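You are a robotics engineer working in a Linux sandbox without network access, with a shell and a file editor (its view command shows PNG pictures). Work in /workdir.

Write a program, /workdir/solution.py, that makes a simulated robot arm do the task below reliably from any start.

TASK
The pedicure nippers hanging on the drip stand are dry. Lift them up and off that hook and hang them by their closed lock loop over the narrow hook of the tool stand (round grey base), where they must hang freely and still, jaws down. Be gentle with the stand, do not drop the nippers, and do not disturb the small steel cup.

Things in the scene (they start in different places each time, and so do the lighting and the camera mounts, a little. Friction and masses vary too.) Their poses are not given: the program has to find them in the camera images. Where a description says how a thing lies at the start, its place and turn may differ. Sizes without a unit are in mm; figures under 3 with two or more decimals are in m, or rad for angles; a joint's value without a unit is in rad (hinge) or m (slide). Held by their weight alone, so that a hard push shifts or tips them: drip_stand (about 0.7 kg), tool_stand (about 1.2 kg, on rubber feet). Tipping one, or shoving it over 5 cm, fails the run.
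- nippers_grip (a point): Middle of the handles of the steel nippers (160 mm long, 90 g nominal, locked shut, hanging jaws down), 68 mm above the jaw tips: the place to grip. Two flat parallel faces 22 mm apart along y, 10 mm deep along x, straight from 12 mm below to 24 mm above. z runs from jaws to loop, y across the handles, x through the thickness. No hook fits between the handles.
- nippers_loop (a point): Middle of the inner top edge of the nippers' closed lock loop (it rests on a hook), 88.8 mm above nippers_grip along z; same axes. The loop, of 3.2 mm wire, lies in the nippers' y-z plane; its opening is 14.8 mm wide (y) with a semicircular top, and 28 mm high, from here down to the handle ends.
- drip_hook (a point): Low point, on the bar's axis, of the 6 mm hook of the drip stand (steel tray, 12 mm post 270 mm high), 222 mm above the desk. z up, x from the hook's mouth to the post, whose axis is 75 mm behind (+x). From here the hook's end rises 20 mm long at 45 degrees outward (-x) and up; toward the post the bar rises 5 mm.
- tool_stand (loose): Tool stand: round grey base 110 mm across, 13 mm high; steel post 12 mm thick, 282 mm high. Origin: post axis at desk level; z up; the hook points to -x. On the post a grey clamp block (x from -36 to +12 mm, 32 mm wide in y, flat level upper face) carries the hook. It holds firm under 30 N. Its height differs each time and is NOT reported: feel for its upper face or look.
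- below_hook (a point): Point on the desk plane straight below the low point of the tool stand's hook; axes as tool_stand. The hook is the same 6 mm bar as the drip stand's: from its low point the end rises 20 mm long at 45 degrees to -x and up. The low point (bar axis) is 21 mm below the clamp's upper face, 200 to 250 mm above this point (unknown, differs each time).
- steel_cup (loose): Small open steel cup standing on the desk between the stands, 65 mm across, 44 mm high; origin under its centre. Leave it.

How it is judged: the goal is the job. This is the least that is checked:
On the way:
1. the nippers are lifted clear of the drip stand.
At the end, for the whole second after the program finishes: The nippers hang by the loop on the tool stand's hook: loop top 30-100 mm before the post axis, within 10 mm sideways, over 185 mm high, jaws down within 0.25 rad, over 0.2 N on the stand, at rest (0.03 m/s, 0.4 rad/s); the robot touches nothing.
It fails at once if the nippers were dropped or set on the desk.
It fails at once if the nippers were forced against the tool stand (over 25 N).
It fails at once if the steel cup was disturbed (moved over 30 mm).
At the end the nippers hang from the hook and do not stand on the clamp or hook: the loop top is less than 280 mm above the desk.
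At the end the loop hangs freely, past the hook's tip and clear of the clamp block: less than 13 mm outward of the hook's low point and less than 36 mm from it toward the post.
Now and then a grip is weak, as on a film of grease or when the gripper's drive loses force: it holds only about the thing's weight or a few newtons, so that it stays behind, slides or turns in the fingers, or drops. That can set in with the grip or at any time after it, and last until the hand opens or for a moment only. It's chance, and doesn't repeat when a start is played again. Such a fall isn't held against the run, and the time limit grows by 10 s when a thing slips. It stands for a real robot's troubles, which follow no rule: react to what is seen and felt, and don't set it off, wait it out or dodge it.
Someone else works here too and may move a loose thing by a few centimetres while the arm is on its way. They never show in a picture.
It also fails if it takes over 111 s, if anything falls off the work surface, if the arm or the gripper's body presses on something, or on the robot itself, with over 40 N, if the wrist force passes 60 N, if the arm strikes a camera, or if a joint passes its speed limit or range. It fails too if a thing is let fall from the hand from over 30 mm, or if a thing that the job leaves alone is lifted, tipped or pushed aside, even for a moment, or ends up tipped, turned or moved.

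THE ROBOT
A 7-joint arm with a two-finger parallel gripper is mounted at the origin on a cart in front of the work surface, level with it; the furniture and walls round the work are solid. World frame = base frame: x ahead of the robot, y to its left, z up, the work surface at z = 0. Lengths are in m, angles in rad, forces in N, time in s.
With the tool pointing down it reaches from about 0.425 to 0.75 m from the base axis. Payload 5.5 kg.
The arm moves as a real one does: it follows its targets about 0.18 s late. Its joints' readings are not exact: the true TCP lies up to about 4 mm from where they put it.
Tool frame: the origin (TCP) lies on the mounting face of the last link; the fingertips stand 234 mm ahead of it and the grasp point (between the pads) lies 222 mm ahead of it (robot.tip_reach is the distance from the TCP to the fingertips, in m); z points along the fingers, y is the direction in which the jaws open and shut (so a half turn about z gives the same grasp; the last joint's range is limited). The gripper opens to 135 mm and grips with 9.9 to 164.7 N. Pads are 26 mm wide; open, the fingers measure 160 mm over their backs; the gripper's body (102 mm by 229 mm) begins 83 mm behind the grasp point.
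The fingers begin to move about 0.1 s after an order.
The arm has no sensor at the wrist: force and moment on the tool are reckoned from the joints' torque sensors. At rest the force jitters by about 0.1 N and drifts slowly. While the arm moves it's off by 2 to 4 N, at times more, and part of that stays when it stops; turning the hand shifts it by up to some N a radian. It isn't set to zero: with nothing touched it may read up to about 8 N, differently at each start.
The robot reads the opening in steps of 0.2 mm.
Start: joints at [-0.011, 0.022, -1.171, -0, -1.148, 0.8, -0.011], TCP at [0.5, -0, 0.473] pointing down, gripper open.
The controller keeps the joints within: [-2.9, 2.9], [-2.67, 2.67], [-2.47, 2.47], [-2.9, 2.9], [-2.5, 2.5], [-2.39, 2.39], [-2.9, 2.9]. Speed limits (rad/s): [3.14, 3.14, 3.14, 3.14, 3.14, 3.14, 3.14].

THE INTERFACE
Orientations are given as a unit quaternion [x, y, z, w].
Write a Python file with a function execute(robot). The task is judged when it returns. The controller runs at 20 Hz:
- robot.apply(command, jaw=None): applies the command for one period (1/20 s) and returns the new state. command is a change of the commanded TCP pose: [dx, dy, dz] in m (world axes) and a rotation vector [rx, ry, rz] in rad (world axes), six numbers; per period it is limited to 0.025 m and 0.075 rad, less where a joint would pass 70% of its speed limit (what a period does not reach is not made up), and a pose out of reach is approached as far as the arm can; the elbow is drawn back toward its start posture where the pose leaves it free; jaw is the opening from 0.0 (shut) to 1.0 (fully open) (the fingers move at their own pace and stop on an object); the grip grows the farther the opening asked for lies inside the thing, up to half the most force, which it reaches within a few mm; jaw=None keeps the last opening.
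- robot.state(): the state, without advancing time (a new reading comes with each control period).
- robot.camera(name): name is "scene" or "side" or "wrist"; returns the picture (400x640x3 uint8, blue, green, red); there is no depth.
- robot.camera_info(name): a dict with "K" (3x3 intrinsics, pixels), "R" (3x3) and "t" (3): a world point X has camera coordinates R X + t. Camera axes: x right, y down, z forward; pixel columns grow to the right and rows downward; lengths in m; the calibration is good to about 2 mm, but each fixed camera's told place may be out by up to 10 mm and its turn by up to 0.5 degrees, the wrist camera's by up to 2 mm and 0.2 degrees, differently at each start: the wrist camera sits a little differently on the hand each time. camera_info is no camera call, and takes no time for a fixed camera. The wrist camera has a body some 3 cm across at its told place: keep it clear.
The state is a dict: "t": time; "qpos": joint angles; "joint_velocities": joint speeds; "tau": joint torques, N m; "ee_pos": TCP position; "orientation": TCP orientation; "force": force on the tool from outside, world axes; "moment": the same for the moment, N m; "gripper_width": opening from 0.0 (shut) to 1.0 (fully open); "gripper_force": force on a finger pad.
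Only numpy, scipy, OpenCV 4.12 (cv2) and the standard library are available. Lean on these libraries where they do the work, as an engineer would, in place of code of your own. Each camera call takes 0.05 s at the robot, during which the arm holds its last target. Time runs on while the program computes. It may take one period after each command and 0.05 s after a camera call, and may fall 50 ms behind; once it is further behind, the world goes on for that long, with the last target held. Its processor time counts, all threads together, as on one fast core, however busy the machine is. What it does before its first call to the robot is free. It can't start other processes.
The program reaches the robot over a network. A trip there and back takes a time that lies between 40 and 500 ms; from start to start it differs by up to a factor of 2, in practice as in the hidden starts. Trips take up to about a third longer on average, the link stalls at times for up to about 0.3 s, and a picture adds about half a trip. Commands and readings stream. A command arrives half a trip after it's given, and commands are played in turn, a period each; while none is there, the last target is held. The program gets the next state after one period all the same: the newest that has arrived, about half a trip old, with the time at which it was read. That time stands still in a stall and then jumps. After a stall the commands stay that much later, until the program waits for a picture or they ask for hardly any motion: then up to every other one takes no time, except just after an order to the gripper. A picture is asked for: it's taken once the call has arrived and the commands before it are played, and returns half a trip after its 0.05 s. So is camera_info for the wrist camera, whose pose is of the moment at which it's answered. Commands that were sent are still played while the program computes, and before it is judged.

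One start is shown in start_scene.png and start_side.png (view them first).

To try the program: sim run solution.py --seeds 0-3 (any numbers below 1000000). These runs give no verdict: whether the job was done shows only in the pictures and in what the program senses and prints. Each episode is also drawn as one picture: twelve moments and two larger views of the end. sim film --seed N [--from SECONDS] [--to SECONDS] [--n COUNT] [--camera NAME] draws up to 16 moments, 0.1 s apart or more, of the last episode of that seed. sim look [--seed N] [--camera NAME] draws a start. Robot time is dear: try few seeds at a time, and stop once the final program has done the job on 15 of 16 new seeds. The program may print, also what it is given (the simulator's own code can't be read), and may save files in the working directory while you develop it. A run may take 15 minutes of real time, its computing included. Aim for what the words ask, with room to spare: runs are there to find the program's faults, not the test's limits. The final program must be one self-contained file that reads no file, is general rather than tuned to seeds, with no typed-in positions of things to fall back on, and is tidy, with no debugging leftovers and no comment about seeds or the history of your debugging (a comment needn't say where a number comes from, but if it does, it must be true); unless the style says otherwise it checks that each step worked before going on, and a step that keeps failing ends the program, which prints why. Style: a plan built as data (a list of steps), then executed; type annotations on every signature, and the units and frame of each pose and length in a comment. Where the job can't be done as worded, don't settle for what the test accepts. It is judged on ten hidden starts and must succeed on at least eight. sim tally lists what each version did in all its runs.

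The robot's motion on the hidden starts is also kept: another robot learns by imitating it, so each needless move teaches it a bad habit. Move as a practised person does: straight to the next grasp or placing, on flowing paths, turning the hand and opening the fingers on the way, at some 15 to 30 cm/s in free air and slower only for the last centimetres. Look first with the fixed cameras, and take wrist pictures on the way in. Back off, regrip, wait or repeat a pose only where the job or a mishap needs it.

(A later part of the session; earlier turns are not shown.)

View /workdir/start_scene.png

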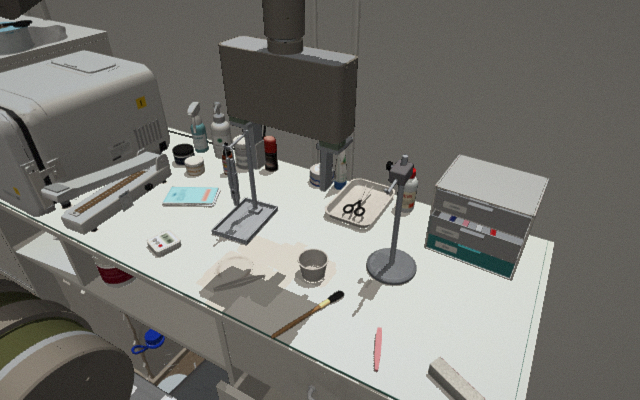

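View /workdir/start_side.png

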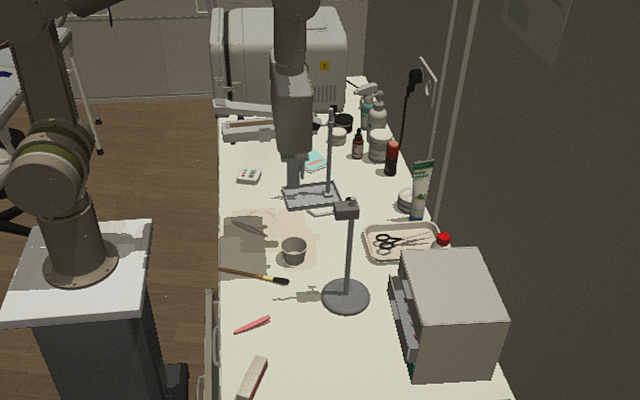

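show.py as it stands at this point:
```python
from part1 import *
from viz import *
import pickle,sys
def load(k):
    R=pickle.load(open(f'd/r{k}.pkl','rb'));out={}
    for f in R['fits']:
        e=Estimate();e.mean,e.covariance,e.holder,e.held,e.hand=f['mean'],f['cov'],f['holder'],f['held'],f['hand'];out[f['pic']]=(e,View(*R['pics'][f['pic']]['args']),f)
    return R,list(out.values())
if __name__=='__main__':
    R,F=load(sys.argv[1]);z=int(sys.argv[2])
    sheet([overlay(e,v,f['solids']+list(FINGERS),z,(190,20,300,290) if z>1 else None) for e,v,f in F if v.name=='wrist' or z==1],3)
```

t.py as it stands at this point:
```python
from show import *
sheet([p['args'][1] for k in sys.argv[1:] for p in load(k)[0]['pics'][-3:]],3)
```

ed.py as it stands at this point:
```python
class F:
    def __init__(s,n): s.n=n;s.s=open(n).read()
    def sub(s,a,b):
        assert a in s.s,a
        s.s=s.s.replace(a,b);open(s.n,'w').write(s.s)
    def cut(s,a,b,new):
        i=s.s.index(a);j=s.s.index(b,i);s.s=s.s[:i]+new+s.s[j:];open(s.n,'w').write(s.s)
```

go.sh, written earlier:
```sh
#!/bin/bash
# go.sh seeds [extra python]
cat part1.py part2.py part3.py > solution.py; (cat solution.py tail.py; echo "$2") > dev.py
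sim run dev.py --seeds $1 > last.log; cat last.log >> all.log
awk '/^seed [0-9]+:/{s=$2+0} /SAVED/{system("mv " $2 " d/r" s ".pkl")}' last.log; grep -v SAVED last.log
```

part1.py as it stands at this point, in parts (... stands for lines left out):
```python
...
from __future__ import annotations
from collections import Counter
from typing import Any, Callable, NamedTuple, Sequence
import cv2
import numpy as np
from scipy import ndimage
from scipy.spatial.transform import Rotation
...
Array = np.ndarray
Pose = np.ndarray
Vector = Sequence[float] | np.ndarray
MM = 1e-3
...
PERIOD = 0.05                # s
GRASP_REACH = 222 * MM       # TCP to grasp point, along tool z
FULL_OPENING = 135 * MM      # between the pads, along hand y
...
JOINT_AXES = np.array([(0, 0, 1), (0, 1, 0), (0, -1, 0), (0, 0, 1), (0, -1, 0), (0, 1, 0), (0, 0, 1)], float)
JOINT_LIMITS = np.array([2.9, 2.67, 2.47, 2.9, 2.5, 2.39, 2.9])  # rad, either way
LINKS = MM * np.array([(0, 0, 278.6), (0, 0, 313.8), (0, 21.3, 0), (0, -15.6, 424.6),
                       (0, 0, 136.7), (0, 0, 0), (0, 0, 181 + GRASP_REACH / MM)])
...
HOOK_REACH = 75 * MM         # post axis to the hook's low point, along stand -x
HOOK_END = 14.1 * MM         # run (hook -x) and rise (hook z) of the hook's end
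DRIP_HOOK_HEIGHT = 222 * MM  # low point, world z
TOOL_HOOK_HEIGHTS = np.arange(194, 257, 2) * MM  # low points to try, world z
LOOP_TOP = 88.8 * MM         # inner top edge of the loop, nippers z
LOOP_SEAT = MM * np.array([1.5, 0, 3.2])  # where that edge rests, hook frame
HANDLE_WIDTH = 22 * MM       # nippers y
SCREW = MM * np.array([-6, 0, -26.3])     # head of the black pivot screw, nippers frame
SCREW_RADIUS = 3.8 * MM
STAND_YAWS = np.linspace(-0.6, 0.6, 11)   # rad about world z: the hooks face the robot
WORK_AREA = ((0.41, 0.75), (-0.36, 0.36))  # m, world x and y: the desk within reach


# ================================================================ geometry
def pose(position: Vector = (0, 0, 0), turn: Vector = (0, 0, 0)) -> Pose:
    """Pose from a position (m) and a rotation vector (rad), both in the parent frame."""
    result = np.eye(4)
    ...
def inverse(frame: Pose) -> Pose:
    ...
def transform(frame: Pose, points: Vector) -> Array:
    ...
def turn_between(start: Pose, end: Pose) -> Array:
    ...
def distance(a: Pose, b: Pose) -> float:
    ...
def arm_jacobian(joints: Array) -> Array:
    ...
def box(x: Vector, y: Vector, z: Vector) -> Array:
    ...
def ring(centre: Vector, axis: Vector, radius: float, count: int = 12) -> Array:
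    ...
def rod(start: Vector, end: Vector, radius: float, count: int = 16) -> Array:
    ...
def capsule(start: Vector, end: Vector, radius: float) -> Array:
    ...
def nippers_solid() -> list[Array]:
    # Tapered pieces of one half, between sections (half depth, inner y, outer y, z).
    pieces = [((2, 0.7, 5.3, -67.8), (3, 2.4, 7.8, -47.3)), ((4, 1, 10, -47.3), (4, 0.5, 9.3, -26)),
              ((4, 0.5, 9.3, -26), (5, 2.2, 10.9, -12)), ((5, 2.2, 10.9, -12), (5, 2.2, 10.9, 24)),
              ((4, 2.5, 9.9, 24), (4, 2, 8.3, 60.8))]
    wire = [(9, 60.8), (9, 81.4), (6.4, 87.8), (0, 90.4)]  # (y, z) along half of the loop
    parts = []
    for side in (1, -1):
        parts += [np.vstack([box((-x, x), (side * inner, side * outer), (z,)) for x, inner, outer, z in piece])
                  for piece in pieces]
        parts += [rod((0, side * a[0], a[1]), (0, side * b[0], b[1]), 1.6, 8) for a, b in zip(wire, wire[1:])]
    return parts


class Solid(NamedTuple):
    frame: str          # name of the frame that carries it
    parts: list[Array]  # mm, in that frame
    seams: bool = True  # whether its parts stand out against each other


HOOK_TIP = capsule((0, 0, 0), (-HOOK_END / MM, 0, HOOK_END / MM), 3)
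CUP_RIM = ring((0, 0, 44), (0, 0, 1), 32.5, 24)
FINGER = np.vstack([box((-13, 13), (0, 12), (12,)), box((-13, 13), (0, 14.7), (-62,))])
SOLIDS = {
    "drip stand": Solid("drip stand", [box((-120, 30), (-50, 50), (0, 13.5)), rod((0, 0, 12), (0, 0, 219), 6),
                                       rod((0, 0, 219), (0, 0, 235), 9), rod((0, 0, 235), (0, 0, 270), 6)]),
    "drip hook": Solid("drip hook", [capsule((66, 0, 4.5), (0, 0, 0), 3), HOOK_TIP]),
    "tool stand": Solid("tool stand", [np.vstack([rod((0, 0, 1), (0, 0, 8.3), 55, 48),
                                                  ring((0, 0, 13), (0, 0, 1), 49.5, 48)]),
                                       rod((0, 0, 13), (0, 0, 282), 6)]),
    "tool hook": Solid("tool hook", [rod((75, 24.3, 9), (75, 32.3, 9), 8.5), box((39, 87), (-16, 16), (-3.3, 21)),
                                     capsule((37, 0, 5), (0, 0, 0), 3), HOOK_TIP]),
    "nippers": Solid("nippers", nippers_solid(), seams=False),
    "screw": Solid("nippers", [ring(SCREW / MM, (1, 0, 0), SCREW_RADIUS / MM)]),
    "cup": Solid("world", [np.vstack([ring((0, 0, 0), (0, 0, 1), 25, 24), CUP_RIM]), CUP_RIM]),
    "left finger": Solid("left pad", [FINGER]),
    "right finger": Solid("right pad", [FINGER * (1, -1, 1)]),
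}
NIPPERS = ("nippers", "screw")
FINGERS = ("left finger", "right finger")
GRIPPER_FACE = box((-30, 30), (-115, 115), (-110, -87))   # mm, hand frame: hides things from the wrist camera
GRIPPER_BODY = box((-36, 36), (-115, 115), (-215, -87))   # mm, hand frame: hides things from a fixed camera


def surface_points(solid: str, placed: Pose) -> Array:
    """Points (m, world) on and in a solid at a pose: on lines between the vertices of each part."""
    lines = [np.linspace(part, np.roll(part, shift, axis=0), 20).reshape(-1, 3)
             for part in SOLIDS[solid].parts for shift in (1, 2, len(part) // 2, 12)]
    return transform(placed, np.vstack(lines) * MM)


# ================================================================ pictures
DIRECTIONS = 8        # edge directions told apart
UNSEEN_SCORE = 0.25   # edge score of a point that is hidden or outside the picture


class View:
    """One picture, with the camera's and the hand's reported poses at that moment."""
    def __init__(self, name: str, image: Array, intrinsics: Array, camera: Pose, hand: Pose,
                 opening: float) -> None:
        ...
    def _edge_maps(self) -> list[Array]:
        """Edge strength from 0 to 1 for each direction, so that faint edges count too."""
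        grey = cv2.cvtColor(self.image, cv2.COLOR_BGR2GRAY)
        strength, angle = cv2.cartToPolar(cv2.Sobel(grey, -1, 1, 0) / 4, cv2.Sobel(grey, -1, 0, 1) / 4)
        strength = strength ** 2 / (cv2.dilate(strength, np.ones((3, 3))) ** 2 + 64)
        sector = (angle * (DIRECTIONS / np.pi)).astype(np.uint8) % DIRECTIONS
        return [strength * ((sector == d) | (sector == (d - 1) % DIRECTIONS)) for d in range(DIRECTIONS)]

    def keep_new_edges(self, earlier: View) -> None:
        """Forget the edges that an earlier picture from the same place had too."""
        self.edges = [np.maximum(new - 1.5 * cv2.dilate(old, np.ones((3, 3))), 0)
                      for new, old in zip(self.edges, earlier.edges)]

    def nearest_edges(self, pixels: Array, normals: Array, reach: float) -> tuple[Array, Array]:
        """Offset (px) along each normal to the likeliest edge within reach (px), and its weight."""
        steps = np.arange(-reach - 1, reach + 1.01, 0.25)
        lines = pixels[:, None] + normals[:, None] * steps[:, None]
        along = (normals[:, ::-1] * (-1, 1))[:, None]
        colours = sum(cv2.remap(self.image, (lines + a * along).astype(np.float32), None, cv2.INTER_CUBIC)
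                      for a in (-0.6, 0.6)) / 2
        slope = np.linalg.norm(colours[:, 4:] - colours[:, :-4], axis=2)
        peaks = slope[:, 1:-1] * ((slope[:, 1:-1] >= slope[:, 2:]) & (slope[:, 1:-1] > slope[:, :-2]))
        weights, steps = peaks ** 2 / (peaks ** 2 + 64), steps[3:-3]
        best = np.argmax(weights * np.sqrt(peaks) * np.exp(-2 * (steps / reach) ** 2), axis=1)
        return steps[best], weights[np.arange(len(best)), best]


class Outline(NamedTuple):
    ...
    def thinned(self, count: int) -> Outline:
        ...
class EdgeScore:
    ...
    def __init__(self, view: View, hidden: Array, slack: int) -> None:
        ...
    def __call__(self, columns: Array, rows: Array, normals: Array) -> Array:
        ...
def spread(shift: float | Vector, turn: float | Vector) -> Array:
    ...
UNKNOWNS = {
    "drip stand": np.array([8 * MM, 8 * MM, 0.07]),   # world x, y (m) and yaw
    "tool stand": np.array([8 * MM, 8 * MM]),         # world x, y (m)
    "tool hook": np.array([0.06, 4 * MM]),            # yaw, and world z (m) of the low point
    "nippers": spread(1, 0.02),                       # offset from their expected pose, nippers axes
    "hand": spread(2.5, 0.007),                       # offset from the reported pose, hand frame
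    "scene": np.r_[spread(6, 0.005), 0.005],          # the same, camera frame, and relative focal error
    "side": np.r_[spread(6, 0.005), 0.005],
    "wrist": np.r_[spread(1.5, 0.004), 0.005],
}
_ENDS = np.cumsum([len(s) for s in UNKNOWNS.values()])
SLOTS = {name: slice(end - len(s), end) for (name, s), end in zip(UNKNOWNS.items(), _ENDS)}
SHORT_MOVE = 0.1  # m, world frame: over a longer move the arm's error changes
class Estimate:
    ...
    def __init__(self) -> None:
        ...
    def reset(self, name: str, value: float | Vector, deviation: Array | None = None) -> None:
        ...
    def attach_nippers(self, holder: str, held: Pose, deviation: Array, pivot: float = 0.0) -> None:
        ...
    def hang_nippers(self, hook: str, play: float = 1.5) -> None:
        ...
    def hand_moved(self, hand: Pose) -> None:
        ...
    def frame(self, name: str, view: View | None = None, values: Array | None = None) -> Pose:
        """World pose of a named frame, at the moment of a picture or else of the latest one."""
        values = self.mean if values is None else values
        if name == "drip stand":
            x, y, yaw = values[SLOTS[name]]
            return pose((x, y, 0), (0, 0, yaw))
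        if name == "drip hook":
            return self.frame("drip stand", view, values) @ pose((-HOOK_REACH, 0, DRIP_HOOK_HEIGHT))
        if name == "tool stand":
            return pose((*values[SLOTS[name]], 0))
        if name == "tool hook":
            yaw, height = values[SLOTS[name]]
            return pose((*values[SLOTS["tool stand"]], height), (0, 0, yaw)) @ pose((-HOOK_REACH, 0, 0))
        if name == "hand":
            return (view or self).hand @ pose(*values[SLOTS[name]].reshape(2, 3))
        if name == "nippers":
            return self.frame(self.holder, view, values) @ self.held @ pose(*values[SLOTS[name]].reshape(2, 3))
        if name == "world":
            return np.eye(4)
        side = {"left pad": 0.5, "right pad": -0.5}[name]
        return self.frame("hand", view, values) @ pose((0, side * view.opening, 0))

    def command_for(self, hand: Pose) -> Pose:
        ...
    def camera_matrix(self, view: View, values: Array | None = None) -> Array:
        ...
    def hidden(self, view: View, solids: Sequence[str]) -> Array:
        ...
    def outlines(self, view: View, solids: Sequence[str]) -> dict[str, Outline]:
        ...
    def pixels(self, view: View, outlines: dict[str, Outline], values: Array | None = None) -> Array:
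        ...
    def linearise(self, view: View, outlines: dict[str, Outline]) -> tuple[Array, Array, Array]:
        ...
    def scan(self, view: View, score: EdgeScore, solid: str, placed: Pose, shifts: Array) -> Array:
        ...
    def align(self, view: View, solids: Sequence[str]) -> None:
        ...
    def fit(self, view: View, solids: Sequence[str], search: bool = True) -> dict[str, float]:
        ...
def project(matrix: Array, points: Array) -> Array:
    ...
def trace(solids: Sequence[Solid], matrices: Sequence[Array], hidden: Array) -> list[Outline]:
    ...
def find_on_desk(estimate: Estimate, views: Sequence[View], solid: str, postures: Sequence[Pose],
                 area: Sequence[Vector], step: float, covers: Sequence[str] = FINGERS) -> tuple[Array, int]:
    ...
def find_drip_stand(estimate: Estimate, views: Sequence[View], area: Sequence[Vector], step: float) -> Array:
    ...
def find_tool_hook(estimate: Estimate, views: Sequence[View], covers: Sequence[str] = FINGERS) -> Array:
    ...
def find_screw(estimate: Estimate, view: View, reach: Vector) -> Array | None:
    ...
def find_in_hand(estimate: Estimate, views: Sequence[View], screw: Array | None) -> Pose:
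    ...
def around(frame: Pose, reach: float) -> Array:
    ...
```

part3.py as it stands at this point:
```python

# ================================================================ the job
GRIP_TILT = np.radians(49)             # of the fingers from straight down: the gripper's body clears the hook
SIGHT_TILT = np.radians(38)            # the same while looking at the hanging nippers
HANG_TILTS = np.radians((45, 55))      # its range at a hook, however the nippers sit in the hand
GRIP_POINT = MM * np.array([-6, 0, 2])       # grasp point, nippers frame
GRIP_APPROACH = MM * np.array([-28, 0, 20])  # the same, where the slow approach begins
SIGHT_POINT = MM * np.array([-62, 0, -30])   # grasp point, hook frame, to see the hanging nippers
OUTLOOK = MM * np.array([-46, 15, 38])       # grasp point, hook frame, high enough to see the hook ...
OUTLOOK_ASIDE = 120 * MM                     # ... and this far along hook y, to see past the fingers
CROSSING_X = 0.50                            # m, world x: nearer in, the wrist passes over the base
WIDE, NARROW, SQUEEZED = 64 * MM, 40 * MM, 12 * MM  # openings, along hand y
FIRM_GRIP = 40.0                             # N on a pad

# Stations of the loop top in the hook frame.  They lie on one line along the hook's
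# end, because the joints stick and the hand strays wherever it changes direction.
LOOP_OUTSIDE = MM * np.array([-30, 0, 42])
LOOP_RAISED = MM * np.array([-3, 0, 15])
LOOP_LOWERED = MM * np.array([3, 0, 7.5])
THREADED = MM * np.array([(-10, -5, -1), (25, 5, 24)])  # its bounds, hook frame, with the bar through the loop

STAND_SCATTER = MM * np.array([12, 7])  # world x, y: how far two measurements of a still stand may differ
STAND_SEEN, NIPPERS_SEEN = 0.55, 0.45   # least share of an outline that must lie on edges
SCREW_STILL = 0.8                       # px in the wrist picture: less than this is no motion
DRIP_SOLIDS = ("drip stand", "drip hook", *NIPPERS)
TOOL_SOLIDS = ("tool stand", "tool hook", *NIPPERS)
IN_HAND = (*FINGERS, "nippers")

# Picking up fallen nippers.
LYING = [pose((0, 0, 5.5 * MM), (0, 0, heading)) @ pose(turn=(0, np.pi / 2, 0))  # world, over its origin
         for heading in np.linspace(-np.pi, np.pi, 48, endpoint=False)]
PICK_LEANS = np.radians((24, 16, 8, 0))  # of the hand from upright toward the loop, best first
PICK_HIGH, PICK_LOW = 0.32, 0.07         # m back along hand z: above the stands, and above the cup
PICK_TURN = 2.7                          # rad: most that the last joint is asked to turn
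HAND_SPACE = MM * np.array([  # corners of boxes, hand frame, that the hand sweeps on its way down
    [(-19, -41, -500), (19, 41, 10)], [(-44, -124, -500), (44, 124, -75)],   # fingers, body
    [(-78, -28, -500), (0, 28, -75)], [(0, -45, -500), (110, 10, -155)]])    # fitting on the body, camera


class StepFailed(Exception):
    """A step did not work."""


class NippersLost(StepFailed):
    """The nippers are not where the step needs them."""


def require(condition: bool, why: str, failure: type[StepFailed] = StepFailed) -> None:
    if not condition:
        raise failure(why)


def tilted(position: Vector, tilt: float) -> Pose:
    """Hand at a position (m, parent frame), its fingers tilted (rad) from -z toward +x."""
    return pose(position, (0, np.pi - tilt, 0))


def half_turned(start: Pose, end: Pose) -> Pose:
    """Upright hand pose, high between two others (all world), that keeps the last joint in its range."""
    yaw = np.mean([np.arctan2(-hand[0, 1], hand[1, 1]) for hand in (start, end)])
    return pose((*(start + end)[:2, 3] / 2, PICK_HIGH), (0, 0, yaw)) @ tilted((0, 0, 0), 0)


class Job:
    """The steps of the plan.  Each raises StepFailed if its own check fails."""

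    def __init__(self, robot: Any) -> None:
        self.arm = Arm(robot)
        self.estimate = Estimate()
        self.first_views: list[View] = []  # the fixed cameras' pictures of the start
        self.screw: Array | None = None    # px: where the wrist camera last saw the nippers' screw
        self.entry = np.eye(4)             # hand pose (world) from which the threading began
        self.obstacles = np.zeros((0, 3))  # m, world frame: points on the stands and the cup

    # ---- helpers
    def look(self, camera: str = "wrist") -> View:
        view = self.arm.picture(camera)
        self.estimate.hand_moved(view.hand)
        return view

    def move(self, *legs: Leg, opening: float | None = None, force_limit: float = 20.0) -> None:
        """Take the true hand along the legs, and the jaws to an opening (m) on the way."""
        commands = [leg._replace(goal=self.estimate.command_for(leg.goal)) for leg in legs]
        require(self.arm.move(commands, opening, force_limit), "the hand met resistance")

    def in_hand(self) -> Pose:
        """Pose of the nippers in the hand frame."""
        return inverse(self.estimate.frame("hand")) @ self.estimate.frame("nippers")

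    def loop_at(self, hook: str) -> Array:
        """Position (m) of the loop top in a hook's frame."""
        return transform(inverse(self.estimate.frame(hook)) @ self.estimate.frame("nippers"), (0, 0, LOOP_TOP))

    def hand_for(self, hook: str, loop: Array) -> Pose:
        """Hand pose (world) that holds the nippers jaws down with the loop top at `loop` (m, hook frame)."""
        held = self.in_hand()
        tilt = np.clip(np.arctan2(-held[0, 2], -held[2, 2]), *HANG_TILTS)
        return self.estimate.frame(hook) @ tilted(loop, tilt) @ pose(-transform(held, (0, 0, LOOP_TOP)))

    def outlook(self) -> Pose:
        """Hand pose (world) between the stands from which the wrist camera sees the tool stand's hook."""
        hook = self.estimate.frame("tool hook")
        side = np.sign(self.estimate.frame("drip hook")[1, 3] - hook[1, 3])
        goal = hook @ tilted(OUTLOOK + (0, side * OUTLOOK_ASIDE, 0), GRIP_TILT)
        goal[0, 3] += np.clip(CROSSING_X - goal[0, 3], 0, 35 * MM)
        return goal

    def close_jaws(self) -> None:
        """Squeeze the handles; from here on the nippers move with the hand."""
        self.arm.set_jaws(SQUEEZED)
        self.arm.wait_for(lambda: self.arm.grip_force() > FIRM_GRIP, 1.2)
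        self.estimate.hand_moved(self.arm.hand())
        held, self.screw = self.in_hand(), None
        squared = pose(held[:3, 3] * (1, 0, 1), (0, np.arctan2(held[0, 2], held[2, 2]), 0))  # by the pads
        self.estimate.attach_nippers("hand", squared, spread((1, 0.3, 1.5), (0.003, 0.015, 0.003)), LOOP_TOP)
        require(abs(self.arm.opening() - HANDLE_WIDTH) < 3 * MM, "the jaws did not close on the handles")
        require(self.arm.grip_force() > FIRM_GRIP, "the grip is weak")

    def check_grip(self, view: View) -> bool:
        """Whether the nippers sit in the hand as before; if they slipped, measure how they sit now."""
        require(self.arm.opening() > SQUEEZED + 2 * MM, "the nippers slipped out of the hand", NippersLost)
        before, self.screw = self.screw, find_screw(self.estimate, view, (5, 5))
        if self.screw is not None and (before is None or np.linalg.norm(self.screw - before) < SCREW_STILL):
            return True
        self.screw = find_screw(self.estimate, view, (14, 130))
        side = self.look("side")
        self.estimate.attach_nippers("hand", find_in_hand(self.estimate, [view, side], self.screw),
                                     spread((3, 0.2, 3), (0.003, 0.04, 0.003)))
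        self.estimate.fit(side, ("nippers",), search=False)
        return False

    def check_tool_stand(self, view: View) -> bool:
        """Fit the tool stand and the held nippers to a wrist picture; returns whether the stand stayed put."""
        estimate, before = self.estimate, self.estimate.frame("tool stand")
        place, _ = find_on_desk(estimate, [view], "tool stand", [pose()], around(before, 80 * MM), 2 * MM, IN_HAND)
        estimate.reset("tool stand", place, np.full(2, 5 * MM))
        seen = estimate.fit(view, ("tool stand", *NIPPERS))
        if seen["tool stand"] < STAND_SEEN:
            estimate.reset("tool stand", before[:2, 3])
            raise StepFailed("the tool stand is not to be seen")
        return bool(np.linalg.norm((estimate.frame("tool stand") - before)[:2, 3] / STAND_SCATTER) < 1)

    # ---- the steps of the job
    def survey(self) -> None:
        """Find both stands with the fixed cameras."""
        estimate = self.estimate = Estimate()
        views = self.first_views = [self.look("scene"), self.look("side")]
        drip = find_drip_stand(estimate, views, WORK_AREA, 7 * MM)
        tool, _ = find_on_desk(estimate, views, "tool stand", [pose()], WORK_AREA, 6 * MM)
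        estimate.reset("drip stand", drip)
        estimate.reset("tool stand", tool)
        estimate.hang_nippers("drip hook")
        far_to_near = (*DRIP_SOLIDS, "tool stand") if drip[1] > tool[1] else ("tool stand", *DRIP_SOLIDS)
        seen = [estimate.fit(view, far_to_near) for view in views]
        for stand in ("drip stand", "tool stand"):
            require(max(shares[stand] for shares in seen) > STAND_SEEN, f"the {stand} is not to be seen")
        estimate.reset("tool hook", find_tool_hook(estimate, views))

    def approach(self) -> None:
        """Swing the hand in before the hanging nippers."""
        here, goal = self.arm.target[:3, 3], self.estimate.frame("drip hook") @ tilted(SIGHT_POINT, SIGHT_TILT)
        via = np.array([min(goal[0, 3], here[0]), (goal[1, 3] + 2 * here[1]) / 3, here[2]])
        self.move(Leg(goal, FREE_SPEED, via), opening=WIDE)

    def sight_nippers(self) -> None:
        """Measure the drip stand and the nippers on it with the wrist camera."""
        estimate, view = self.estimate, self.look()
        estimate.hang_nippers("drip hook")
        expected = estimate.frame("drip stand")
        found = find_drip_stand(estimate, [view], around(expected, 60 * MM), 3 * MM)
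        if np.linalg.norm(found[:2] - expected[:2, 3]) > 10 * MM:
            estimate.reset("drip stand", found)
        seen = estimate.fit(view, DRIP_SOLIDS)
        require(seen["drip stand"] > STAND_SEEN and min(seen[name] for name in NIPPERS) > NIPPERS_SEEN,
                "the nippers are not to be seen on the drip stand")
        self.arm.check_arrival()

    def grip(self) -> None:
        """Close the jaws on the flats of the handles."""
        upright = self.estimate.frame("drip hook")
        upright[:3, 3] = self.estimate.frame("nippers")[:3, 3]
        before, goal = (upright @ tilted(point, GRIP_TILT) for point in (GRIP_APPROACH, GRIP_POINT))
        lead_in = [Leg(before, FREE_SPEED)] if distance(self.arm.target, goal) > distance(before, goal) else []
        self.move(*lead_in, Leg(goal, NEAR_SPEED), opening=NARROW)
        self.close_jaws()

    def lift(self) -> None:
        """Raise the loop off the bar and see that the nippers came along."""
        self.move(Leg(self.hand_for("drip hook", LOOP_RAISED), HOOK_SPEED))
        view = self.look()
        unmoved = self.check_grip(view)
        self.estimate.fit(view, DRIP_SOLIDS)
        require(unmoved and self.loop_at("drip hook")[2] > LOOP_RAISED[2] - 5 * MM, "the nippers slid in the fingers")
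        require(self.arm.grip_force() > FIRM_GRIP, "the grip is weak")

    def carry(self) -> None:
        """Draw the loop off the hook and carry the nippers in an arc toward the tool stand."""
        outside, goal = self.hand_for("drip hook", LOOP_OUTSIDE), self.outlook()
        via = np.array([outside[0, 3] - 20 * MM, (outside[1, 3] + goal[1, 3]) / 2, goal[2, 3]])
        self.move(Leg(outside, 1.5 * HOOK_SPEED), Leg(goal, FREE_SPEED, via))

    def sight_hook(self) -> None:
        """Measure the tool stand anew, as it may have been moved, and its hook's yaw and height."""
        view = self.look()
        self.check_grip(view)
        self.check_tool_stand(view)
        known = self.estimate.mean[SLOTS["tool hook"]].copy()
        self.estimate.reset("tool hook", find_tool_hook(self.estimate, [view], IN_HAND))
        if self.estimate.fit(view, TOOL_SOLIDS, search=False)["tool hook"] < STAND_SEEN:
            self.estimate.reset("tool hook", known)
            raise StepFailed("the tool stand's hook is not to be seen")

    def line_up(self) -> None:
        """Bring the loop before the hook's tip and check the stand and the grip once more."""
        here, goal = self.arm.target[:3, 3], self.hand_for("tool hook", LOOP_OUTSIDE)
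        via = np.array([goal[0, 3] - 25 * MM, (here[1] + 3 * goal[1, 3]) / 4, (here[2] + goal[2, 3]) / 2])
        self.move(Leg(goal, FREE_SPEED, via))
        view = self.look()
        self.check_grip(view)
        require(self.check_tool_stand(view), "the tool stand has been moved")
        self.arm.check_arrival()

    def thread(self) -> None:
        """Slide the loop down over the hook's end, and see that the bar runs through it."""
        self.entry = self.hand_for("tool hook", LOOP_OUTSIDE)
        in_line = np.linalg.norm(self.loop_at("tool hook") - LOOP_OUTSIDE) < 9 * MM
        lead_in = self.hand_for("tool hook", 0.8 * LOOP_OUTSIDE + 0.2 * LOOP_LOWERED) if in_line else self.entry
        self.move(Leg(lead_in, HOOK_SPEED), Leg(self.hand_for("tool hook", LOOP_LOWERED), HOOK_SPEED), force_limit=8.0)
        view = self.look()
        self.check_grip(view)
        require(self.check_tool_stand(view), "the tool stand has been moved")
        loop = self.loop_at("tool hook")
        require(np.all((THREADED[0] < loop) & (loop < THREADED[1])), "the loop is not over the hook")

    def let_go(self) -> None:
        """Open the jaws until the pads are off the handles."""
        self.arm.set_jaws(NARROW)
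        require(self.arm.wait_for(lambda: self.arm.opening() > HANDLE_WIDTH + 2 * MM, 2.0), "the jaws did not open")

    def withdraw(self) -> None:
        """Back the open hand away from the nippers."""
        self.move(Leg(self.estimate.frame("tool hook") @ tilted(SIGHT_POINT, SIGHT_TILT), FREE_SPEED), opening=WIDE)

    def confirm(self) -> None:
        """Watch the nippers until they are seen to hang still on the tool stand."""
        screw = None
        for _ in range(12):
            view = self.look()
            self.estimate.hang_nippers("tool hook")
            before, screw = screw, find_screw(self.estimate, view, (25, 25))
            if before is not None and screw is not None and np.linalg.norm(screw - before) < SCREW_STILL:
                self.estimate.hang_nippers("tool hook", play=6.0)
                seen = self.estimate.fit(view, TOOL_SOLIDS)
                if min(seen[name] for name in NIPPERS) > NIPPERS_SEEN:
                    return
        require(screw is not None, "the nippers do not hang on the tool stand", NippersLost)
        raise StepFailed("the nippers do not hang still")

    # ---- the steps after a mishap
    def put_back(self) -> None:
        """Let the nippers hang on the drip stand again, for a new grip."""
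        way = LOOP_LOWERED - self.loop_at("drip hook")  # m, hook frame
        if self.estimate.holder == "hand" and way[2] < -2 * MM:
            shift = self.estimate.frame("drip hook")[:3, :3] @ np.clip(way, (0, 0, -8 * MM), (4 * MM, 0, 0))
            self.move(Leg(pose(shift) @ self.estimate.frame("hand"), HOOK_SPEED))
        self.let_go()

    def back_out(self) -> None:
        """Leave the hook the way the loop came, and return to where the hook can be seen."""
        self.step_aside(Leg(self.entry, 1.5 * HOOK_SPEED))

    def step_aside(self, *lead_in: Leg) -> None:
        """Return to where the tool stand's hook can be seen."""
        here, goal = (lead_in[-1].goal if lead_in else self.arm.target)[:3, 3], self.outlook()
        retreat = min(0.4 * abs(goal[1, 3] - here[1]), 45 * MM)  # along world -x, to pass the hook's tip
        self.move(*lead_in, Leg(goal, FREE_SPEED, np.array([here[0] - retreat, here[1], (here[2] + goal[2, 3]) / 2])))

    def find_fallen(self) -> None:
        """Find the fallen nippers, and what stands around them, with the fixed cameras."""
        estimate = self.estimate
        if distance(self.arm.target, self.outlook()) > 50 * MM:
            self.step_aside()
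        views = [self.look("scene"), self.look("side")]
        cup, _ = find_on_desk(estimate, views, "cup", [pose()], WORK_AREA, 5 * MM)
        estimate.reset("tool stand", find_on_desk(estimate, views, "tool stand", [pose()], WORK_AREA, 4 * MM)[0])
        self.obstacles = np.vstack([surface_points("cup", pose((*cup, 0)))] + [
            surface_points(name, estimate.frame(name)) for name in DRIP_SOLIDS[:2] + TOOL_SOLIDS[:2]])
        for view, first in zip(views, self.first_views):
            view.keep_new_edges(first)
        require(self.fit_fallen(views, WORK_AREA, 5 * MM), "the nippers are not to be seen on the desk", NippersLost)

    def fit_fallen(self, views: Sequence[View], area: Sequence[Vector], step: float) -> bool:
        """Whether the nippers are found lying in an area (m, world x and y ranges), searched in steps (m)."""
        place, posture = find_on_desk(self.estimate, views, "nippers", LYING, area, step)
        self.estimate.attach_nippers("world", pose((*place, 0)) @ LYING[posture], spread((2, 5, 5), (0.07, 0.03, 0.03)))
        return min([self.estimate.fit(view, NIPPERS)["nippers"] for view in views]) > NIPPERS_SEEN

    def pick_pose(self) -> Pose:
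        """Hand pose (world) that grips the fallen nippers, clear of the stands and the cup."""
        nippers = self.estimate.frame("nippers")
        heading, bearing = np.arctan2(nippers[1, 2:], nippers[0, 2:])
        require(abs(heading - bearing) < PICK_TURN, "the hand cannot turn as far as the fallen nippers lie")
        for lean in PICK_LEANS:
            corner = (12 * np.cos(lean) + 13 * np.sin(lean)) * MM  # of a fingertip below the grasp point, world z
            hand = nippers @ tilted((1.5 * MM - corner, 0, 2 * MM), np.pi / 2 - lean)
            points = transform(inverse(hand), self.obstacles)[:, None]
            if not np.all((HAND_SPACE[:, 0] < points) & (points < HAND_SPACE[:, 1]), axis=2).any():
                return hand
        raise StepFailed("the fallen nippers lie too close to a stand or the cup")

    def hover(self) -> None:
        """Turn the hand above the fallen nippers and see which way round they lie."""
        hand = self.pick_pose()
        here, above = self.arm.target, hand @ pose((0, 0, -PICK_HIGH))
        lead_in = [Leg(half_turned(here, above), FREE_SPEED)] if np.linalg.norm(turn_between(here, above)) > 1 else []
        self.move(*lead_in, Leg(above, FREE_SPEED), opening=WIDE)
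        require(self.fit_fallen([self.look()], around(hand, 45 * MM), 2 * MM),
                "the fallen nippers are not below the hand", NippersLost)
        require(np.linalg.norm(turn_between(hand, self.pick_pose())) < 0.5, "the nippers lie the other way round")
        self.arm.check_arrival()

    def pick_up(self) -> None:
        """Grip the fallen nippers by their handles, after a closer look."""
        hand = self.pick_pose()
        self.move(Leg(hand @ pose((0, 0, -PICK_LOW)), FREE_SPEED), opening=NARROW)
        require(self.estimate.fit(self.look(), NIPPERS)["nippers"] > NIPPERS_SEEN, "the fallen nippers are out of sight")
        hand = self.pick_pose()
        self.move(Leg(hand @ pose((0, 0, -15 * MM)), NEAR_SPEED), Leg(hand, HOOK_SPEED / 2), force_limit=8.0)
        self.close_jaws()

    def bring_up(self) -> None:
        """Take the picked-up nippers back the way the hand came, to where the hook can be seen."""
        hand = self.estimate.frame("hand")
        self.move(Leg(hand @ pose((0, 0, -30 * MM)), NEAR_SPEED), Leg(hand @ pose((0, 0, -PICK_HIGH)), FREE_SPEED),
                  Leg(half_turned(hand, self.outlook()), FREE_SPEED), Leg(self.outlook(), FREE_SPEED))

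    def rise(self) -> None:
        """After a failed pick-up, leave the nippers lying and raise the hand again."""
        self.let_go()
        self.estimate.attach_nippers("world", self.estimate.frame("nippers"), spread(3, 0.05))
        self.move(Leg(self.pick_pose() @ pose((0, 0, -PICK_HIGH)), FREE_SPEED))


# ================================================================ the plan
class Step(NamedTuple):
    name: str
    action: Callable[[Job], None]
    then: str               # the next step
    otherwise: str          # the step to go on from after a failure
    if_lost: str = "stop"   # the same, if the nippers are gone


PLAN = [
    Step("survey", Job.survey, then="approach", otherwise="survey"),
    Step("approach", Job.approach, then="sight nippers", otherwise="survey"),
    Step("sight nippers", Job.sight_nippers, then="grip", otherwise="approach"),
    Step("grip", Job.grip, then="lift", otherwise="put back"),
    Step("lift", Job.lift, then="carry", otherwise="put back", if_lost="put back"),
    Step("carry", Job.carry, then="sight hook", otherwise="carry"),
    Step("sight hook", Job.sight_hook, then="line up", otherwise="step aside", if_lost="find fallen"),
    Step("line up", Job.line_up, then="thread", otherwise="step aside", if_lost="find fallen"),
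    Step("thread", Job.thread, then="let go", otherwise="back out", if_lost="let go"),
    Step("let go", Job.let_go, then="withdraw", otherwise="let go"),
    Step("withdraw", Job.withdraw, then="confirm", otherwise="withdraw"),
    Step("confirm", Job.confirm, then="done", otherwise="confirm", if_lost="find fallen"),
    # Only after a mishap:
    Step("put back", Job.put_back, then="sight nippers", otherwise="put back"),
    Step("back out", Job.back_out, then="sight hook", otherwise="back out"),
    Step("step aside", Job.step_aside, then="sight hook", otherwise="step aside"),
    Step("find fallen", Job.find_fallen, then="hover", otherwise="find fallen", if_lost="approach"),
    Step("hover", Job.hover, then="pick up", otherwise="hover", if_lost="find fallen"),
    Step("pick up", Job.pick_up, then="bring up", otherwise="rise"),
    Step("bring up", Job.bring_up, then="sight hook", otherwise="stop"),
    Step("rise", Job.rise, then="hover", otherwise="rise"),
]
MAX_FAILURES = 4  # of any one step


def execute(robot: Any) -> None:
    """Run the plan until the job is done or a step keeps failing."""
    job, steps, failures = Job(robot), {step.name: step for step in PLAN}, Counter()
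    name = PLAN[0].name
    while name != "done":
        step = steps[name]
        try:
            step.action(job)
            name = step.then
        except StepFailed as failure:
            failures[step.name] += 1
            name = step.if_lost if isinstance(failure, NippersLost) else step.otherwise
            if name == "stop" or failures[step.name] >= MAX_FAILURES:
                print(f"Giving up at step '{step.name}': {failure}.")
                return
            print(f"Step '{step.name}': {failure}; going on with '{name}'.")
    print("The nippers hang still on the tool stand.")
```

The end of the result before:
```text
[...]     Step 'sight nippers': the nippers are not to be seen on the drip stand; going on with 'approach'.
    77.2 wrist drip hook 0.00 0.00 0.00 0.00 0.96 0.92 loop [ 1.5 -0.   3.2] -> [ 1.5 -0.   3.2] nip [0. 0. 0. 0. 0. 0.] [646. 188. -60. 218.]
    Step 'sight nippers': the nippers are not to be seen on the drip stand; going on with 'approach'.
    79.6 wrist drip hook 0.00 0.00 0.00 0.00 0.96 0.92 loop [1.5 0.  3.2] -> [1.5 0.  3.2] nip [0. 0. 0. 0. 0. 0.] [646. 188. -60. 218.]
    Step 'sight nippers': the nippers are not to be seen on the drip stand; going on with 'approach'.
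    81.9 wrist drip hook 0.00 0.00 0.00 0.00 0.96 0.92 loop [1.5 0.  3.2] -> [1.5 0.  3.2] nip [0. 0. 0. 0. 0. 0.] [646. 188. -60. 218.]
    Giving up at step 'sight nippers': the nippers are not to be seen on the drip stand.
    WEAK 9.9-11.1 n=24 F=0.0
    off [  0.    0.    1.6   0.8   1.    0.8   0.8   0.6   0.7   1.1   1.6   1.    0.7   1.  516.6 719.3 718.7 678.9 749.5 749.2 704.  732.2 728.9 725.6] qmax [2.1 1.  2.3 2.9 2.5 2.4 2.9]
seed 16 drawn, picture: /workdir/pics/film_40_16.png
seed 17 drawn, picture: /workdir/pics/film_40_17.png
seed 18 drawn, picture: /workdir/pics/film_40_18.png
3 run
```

```bash
cd /workdir; cat > t.py <<'E'
from show import *
np.set_printoptions(suppress=True,precision=1,linewidth=200)
o=[]
for k,ts in ((16,(20.5,23.2)),(18,(33.8,35.6))):
    R,F=load(k)
    o+=[overlay(e,v,f['solids'],3,(250,90,200,190)) for e,v,f in F if v.name=='wrist' and f['holder']=='world'][:3]
    for s,c,j in R['log'][::3]:
        if ts[0]<s['t']<ts[1]:print('%.2f'%s['t'],(s['ee_pos']+Rotation.from_quat(s['orientation']).apply([0,0,.222]))*1e3,s['force'],'%.1f %.1f'%(s['gripper_width']*135,s['gripper_force']))
    print([ (f['mean'][SLOTS['hand']]*1e3) for e,v,f in F if v.name=='wrist' and f['holder']=='world'][1:6:4])
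sheet(o,3)
E
python3 t.py
```

View /workdir/v.png

```text
20.54 [494.5 -44.2  30.5] [0.3 1.2 0.2] 40.0 0.0
20.76 [494.3 -42.6  26.3] [-1.3  2.   1.7] 40.0 0.0
20.91 [494.2 -41.5  23.5] [-1.7  0.9  2.9] 40.0 0.0
21.06 [494.1 -40.6  21.3] [-2.   1.5  2.1] 40.0 0.0
21.21 [494.  -40.3  20.4] [-1.8  1.9  1.9] 40.0 0.0
21.36 [494.1 -40.2  20.3] [-1.8  2.   2.2] 40.0 0.0
21.50 [494.1 -40.2  20.3] [-1.9  1.8  2.2] 40.0 0.0
21.62 [494.1 -40.2  20.2] [-1.8  1.9  2.2] 34.3 0.0
21.79 [494.1 -40.2  20.2] [-1.8  1.9  2.2] 23.1 0.0
21.95 [494.1 -40.2  20.2] [-2.2  2.1  2.3] 13.2 0.0
22.11 [494.1 -40.2  20.2] [-2.4  2.1  2.4] 12.0 0.0
22.26 [494.1 -40.2  20.2] [-2.6  2.1  2.3] 12.0 0.1
22.41 [494.1 -40.2  20.2] [-2.5  2.   2.1] 12.0 0.1
22.52 [494.2 -40.1  20.3] [-2.1  1.9  1.7] 12.0 0.0
22.67 [494.5 -39.5  20.5] [-2.6  1.8  1.3] 12.0 0.0
22.83 [494.5 -39.5  20.5] [-2.6  2.   1.3] 12.0 0.0
22.99 [494.5 -39.5  20.5] [-2.7  1.9  1.2] 12.0 0.0
23.16 [494.5 -39.5  20.5] [-2.6  2.   1.4] 13.5 0.0
[array([-0.3,  1. , -0.3, -2. ,  0.1,  1.1]), array([-0.7,  1.1, -0.2, -3.1, -1.5, -0.1])]
33.92 [538.   46.9  31.6] [ 0.1 -0.5  2.2] 40.0 0.1
34.08 [538.1  47.7  29.6] [-0.3 -0.9  2.6] 40.0 0.1
34.26 [538.   47.7  29.6] [-0.2 -0.9  2.8] 40.0 0.1
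34.40 [539.  47.  31.] [ 1.  -0.7  0.9] 40.0 0.0
34.55 [538.3  42.4  43.4] [ 1.  -0.6  1.6] 40.0 0.0
34.70 [539.3  35.4  59.1] [ 0.8 -0.4  0. ] 40.0 0.0
34.85 [539.7  31.4  67.7] [-0.4 -0.6  0.7] 40.0 0.0
34.92 [539.5  30.9  68.8] [-0.4 -0.8  0.2] 40.0 0.0
35.13 [539.1  29.5  72.3] [ 0.6 -0.4  0.1] 40.0 0.0
35.30 [539.3  23.2  86.9] [ 1.1 -0.6 -0.9] 40.0 0.0
35.44 [539.9  11.  113.3] [1.1 0.6 0.6] 40.0 0.0
35.58 [540.4  -4.2 145.3] [ 1.7 -0.1 -0.8] 40.0 0.0
[array([ 0.5,  0.8, -0.9,  1. , -0.5, -5.6]), array([-1.1,  1.2, -0.4,  0.2, -1. , -5.8])]
```

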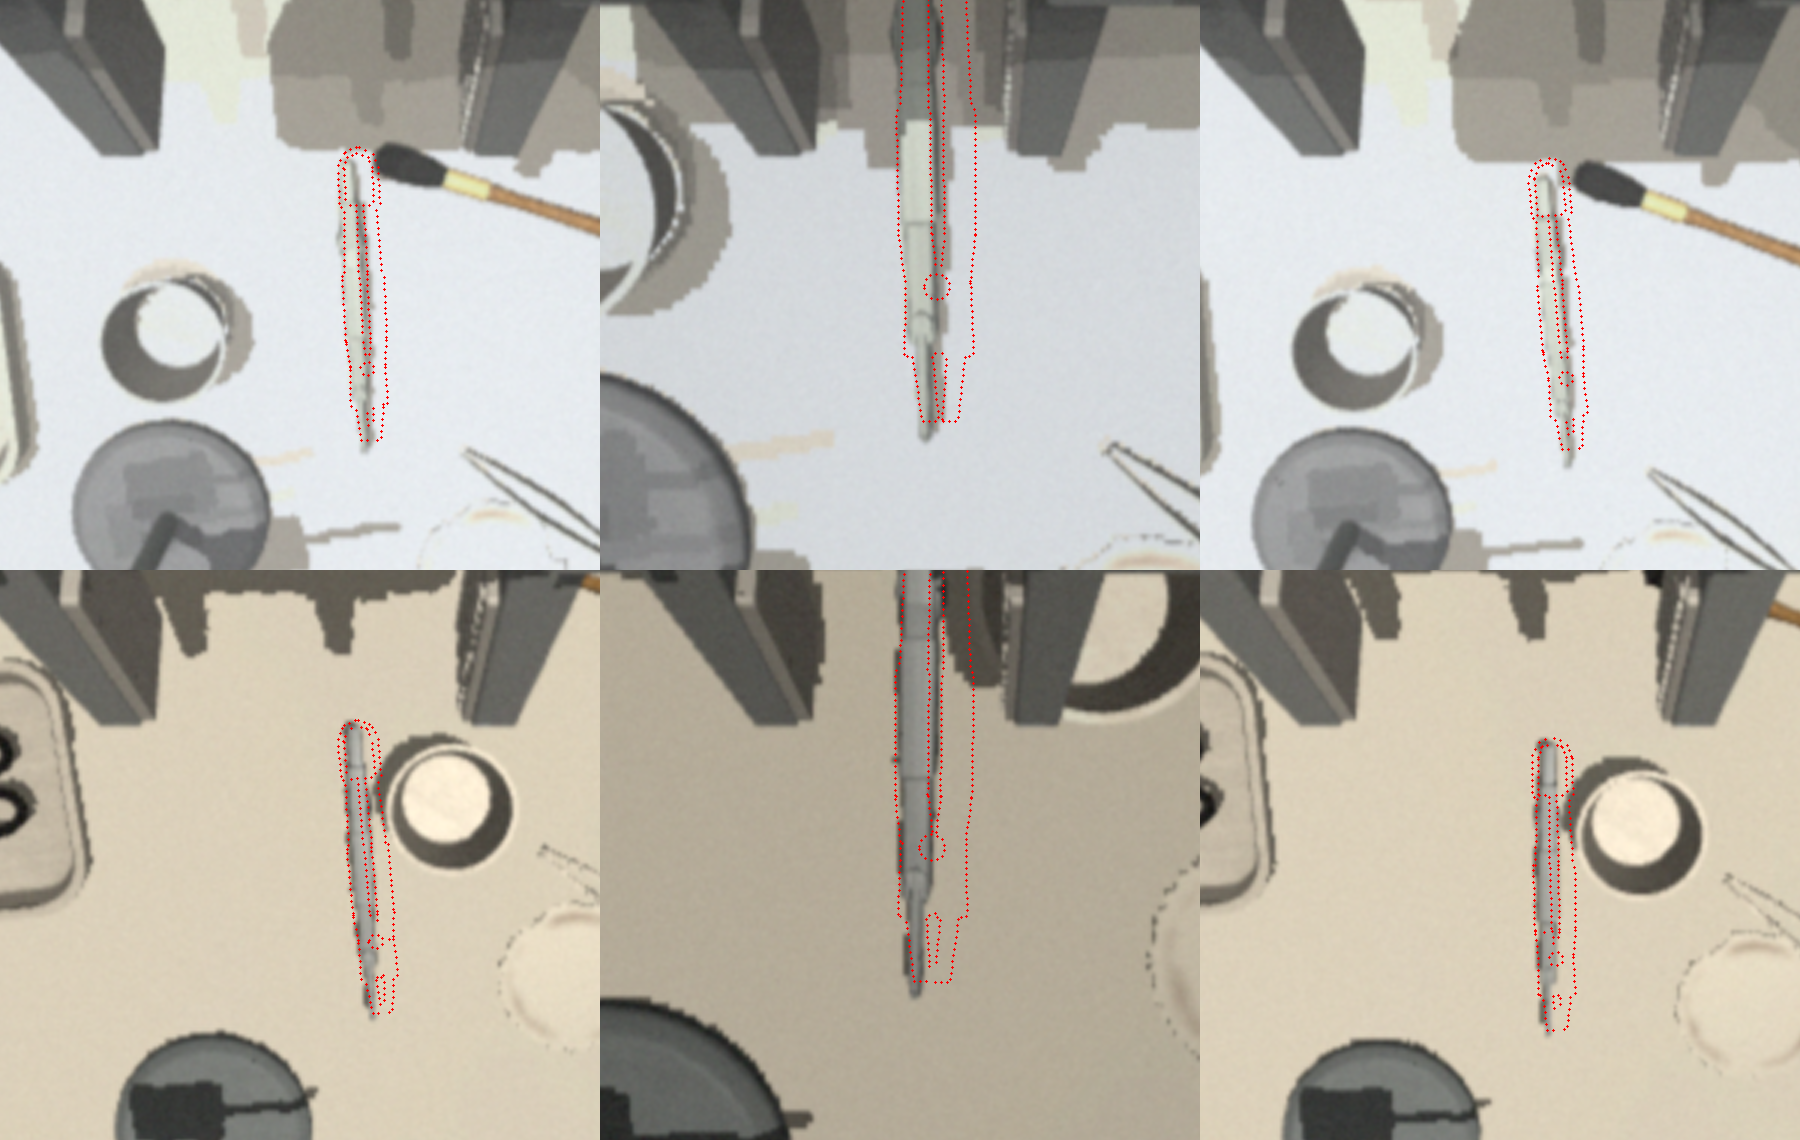

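```bash
cd /workdir; mkdir -p old; cp part*.py old/; python3 - <<'E'
from ed import F
f=F('part1.py')
f.cut('    "cup": Solid','    "left finger"','');f.cut("CUP_RIM = ","FINGER = np","");f.cut("    def keep_new_edges","    def nearest_edges","");f.cut("def surface_points","# ================================================================ pictures","")
f.sub("((0.41, 0.75)","((0.44, 0.76)");f.sub('''        if name == "world":
            return np.eye(4)
''','')
f=F('part3.py')
f.cut("\n# Picking up fallen","\n\nclass StepFailed","");f.cut("def half_turned","class Job:","")
f.cut("\n    def find_fallen","\n\n# ================================================================ the plan","")
f.cut("        self.first_views: list","        self.screw: A","");f.cut("        self.obstacles = np.zeros","\n    # ---- helpers","");f.sub("views = self.first_views = ","views = ")
f.cut('    Step("find fallen"',"]\nMAX_F","")
f.sub('''otherwise="step aside", if_lost="find fallen"),
    Step("line up"''','''otherwise="step aside", if_lost="approach"),
    Step("line up"''');f.sub(', if_lost="find fallen"','')
f.sub("None    # px","None  # px");f.sub("np.eye(4)             # hand","np.eye(4)           # hand")
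E
./go.sh 20 "FAULT=loosen(4,26,3,24)" | cut -c1-200; ./go.sh 21 "FAULT=loosen(5,6,4,23)" | cut -c1-200; ./go.sh 22 "FAULT=loosen(4,3,3,24)" | cut -c1-200
```

```text
seed 20: ran (37.34 s, 1.07 s of it while the program computed)
  peaks (forces smoothed over 0.04 s; joint_speed as a share of its limit): {'wrist_N': 2.24, 'joint_speed': 0.38}
  printed:
    4.2 wrist drip hook 0.91 0.00 0.92 1.00 0.92 0.86 loop [1.5 0.  3.2] -> [2.3 0.2 3.4] nip [  1.7   0.6   0.2   4.3 -11.1  13.2] [599.8 110.4 180.  200. ]
       screw [347.1 210.2] 8.0 wrist hand 0.90 0.00 0.69 1.00 0.61 0.63 loop [-2.8 -0.1 15.6] -> [-0.8 -1.4 18.4] nip [-0.4  0.1  0.6  0.7  3.6 -0.1] [599.4 110.9 180.  200. ]
    Step 'sight hook': the nippers slipped out of the hand; going on with 'approach'.
    13.7 wrist drip hook 0.96 0.00 0.55 0.50 0.93 0.88 loop [1.5 0.  3.2] -> [ 2.1 -0.1  3.3] nip [  1.2   0.4   0.1   5.3  -7.1 -13.7] [599.3 110.5 180.  200. ]
    Step 'grip': the jaws did not close on the handles; going on with 'put back'.
    18.1 wrist drip hook 0.92 0.00 0.52 0.29 0.94 0.95 loop [1.5 0.  3.2] -> [ 2.9 -0.3  3.4] nip [  2.9  -1.5   0.2 -14.  -16.7   2.5] [599.  110.9 180.  200. ]
    Step 'sight nippers': the nippers are not to be seen on the drip stand; going on with 'approach'.
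    20.0 wrist drip hook 0.96 0.00 0.56 0.58 0.96 0.84 loop [1.5 0.  3.2] -> [ 2.  -0.2  3.3] nip [ 0.8  0.1  0.1  3.2 -3.9 -9.9] [598.9 110.8 180.  200. ]
    Step 'grip': the jaws did not close on the handles; going on with 'put back'.
    24.5 wrist drip hook 0.93 0.00 0.51 0.39 0.93 0.97 loop [1.5 0.  3.2] -> [ 2.2 -0.3  3.3] nip [  1.2  -1.5   0.1 -13.1  -5.2   0.8] [598.8 111.  180.  200. ]
    Step 'sight nippers': the nippers are not to be seen on the drip stand; going on with 'approach'.
    26.5 wrist drip hook 0.95 0.00 0.57 0.58 0.93 0.88 loop [1.5 0.  3.2] -> [ 2.1 -0.2  3.3] nip [  0.9   0.    0.1   2.2  -4.  -11.6] [598.7 110.9 180.  200. ]
    Step 'grip': the jaws did not close on the handles; going on with 'put back'.
    30.8 wrist drip hook 0.90 0.00 0.51 0.28 0.96 0.97 loop [ 1.5 -0.   3.2] -> [ 2.5 -0.3  3.3] nip [  2.   -1.5   0.1 -13.6 -11.3  -0.8] [598.6 111.1 180.  200. ]
    Step 'sight nippers': the nippers are not to be seen on the drip stand; going on with 'approach'.
    32.7 wrist drip hook 0.95 0.00 0.59 0.67 0.95 0.86 loop [ 1.5 -0.   3.2] -> [ 2.1 -0.1  3.3] nip [  1.1  -0.1   0.1   0.6  -5.6 -12.5] [598.5 111.  180.  200. ]
    Giving up at step 'grip': the jaws did not close on the handles.
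    WEAK 9.8-35.7 n=62 F=0.0
    off [0.  0.  0.9 0.8 0.8 0.8 0.8 0.8 0.7 0.8 0.7 0.8] qmax [1.2 1.1 2.2 0.9 1.4 0.8 1.4]
seed 20 drawn, picture: /workdir/pics/film_41_20.png
1 run
seed 21: ran (14.91 s, 0.57 s of it while the program computed)
  peaks (forces smoothed over 0.04 s; joint_speed as a share of its limit): {'wrist_N': 2.98, 'joint_speed': 0.49}
  printed:
    4.0 wrist drip hook 0.99 0.00 0.71 1.00 0.83 0.91 loop [1.5 0.  3.2] -> [1.8 0.  3.3] nip [ 0.6 -0.2  0.1 -2.4 -2.4 35.3] [ 610.4 -193.6  -90.   210. ]
       screw [345.6 206.8] 7.7 wrist hand 0.95 0.00 0.75 1.00 0.62 0.98 loop [-2.8  0.  15.8] -> [-3.5 -0.  15.8] nip [ 0.8  0.1 -0.4  0.2 -7.4  0.3] [ 610.9 -193.7  -90.   210. ]
       screw [345.6 206.8] 11.0 wrist hand 0.87 0.98 1.00 0.70 0.93 loop [-39.6 137.3 127.6] -> [-41.2 137.4 129. ] nip [ 0.6  0.  -0.4 -0.4 -5.3  0.7] [ 611.9 -196.1  -90.   210. ]
    11.0 wrist hand 0.93 0.85 0.97 1.00 0.68 0.93 loop [-45.3 133.9 131. ] -> [-45.3 135.1 130.2] nip [ 0.6  0.  -0.4 -0.7 -4.8  1. ] [ 612.6 -196.4 -112.3  208.7]
    Giving up at step 'line up': the nippers slipped out of the hand.
    WEAK 12.0-12.8 n=19 F=0.0
    off [0.  0.  0.7 0.8 2.7 0.8] qmax [1.  1.1 2.4 0.8 1.3 0.8 1.2]
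seed 21 drawn, picture: /workdir/pics/film_42_21.png
1 run
seed 22: ran (21.97 s, 1.02 s of it while the program computed)
  peaks (forces smoothed over 0.04 s; joint_speed as a share of its limit): {'wrist_N': 6.23, 'joint_speed': 0.5}
  printed:
    4.0 wrist drip hook 0.93 0.00 0.82 1.00 0.94 0.89 loop [1.5 0.  3.2] -> [1.4 0.2 3.2] nip [ 0.3  0.  -0.  -1.6 -3.8 -7.3] [581.9  66.  120.  206. ]
       screw [345.7 207.4] 7.8 wrist hand 0.73 0.00 0.79 1.00 0.79 0.76 loop [-2.8 -0.1 15.8] -> [-2.7 -0.8 15.9] nip [ 0.1 -0.3 -1.4 -2.2 -2.2  0.2] [581.9  66.  120.  206. ]
       screw None    screw [345.2 188.1] 10.7 wrist hand 0.84 0.98 1.00 0.95 0.77 loop [-16.7 -98.7 109.7] -> [ -14.7 -101.3  109.3] nip [  2.4  -0.1  -0.6   0.7 -13.2  -0.1] [587.7  59.4 120.  206. ]
    10.7 wrist hand 0.89 0.82 0.97 1.00 0.97 0.79 loop [ -11.6 -103.9  109.3] -> [ -13.2 -103.5  109.2] nip [  3.   -0.   -0.8   1.1 -11.1  -0.2] [588.3  60.  101.1 205.4]
       screw [345.2 187.8] 13.7 wrist hand 0.85 0.87 1.00 0.97 0.71 loop [-33.2   1.   42.8] -> [-30.8  -0.9  42.5] nip [  3.3  -0.   -1.    1.6 -10.2  -0.3] [590.6  61.  100.6 205.4]
       screw [345.1 187.9] 16.3 wrist hand 0.84 0.88 1.00 1.00 0.69 loop [3.1 0.  8.3] -> [ 3.6 -0.4  7.8] nip [ 3.6 -0.  -1.1  2.  -9.1 -0.3] [590.5  61.3 100.4 205.4]
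       screw [337.9 209.9]    screw [337.9 202.6]    screw [338.2 204.1]    screw [338.2 204.2] 20.4 wrist tool hook 0.87 0.00 0.87 1.00 0.97 0.92 loop [ 1.5 -0.   3.2] -> [ 8.1 -0.   3.3] nip [ 7.   
    The nippers hang still on the tool stand.
    WEAK 8.5-15.8 n=103 F=10.3
    off [0.  0.  1.3 0.9 1.9 2.2 0.9 0.8 0.6 2.7 0.8 0.8] qmax [1.2 1.3 2.4 0.8 1.5 0.8 1.4]
seed 22 drawn, picture: /workdir/pics/film_43_22.png
1 run
```

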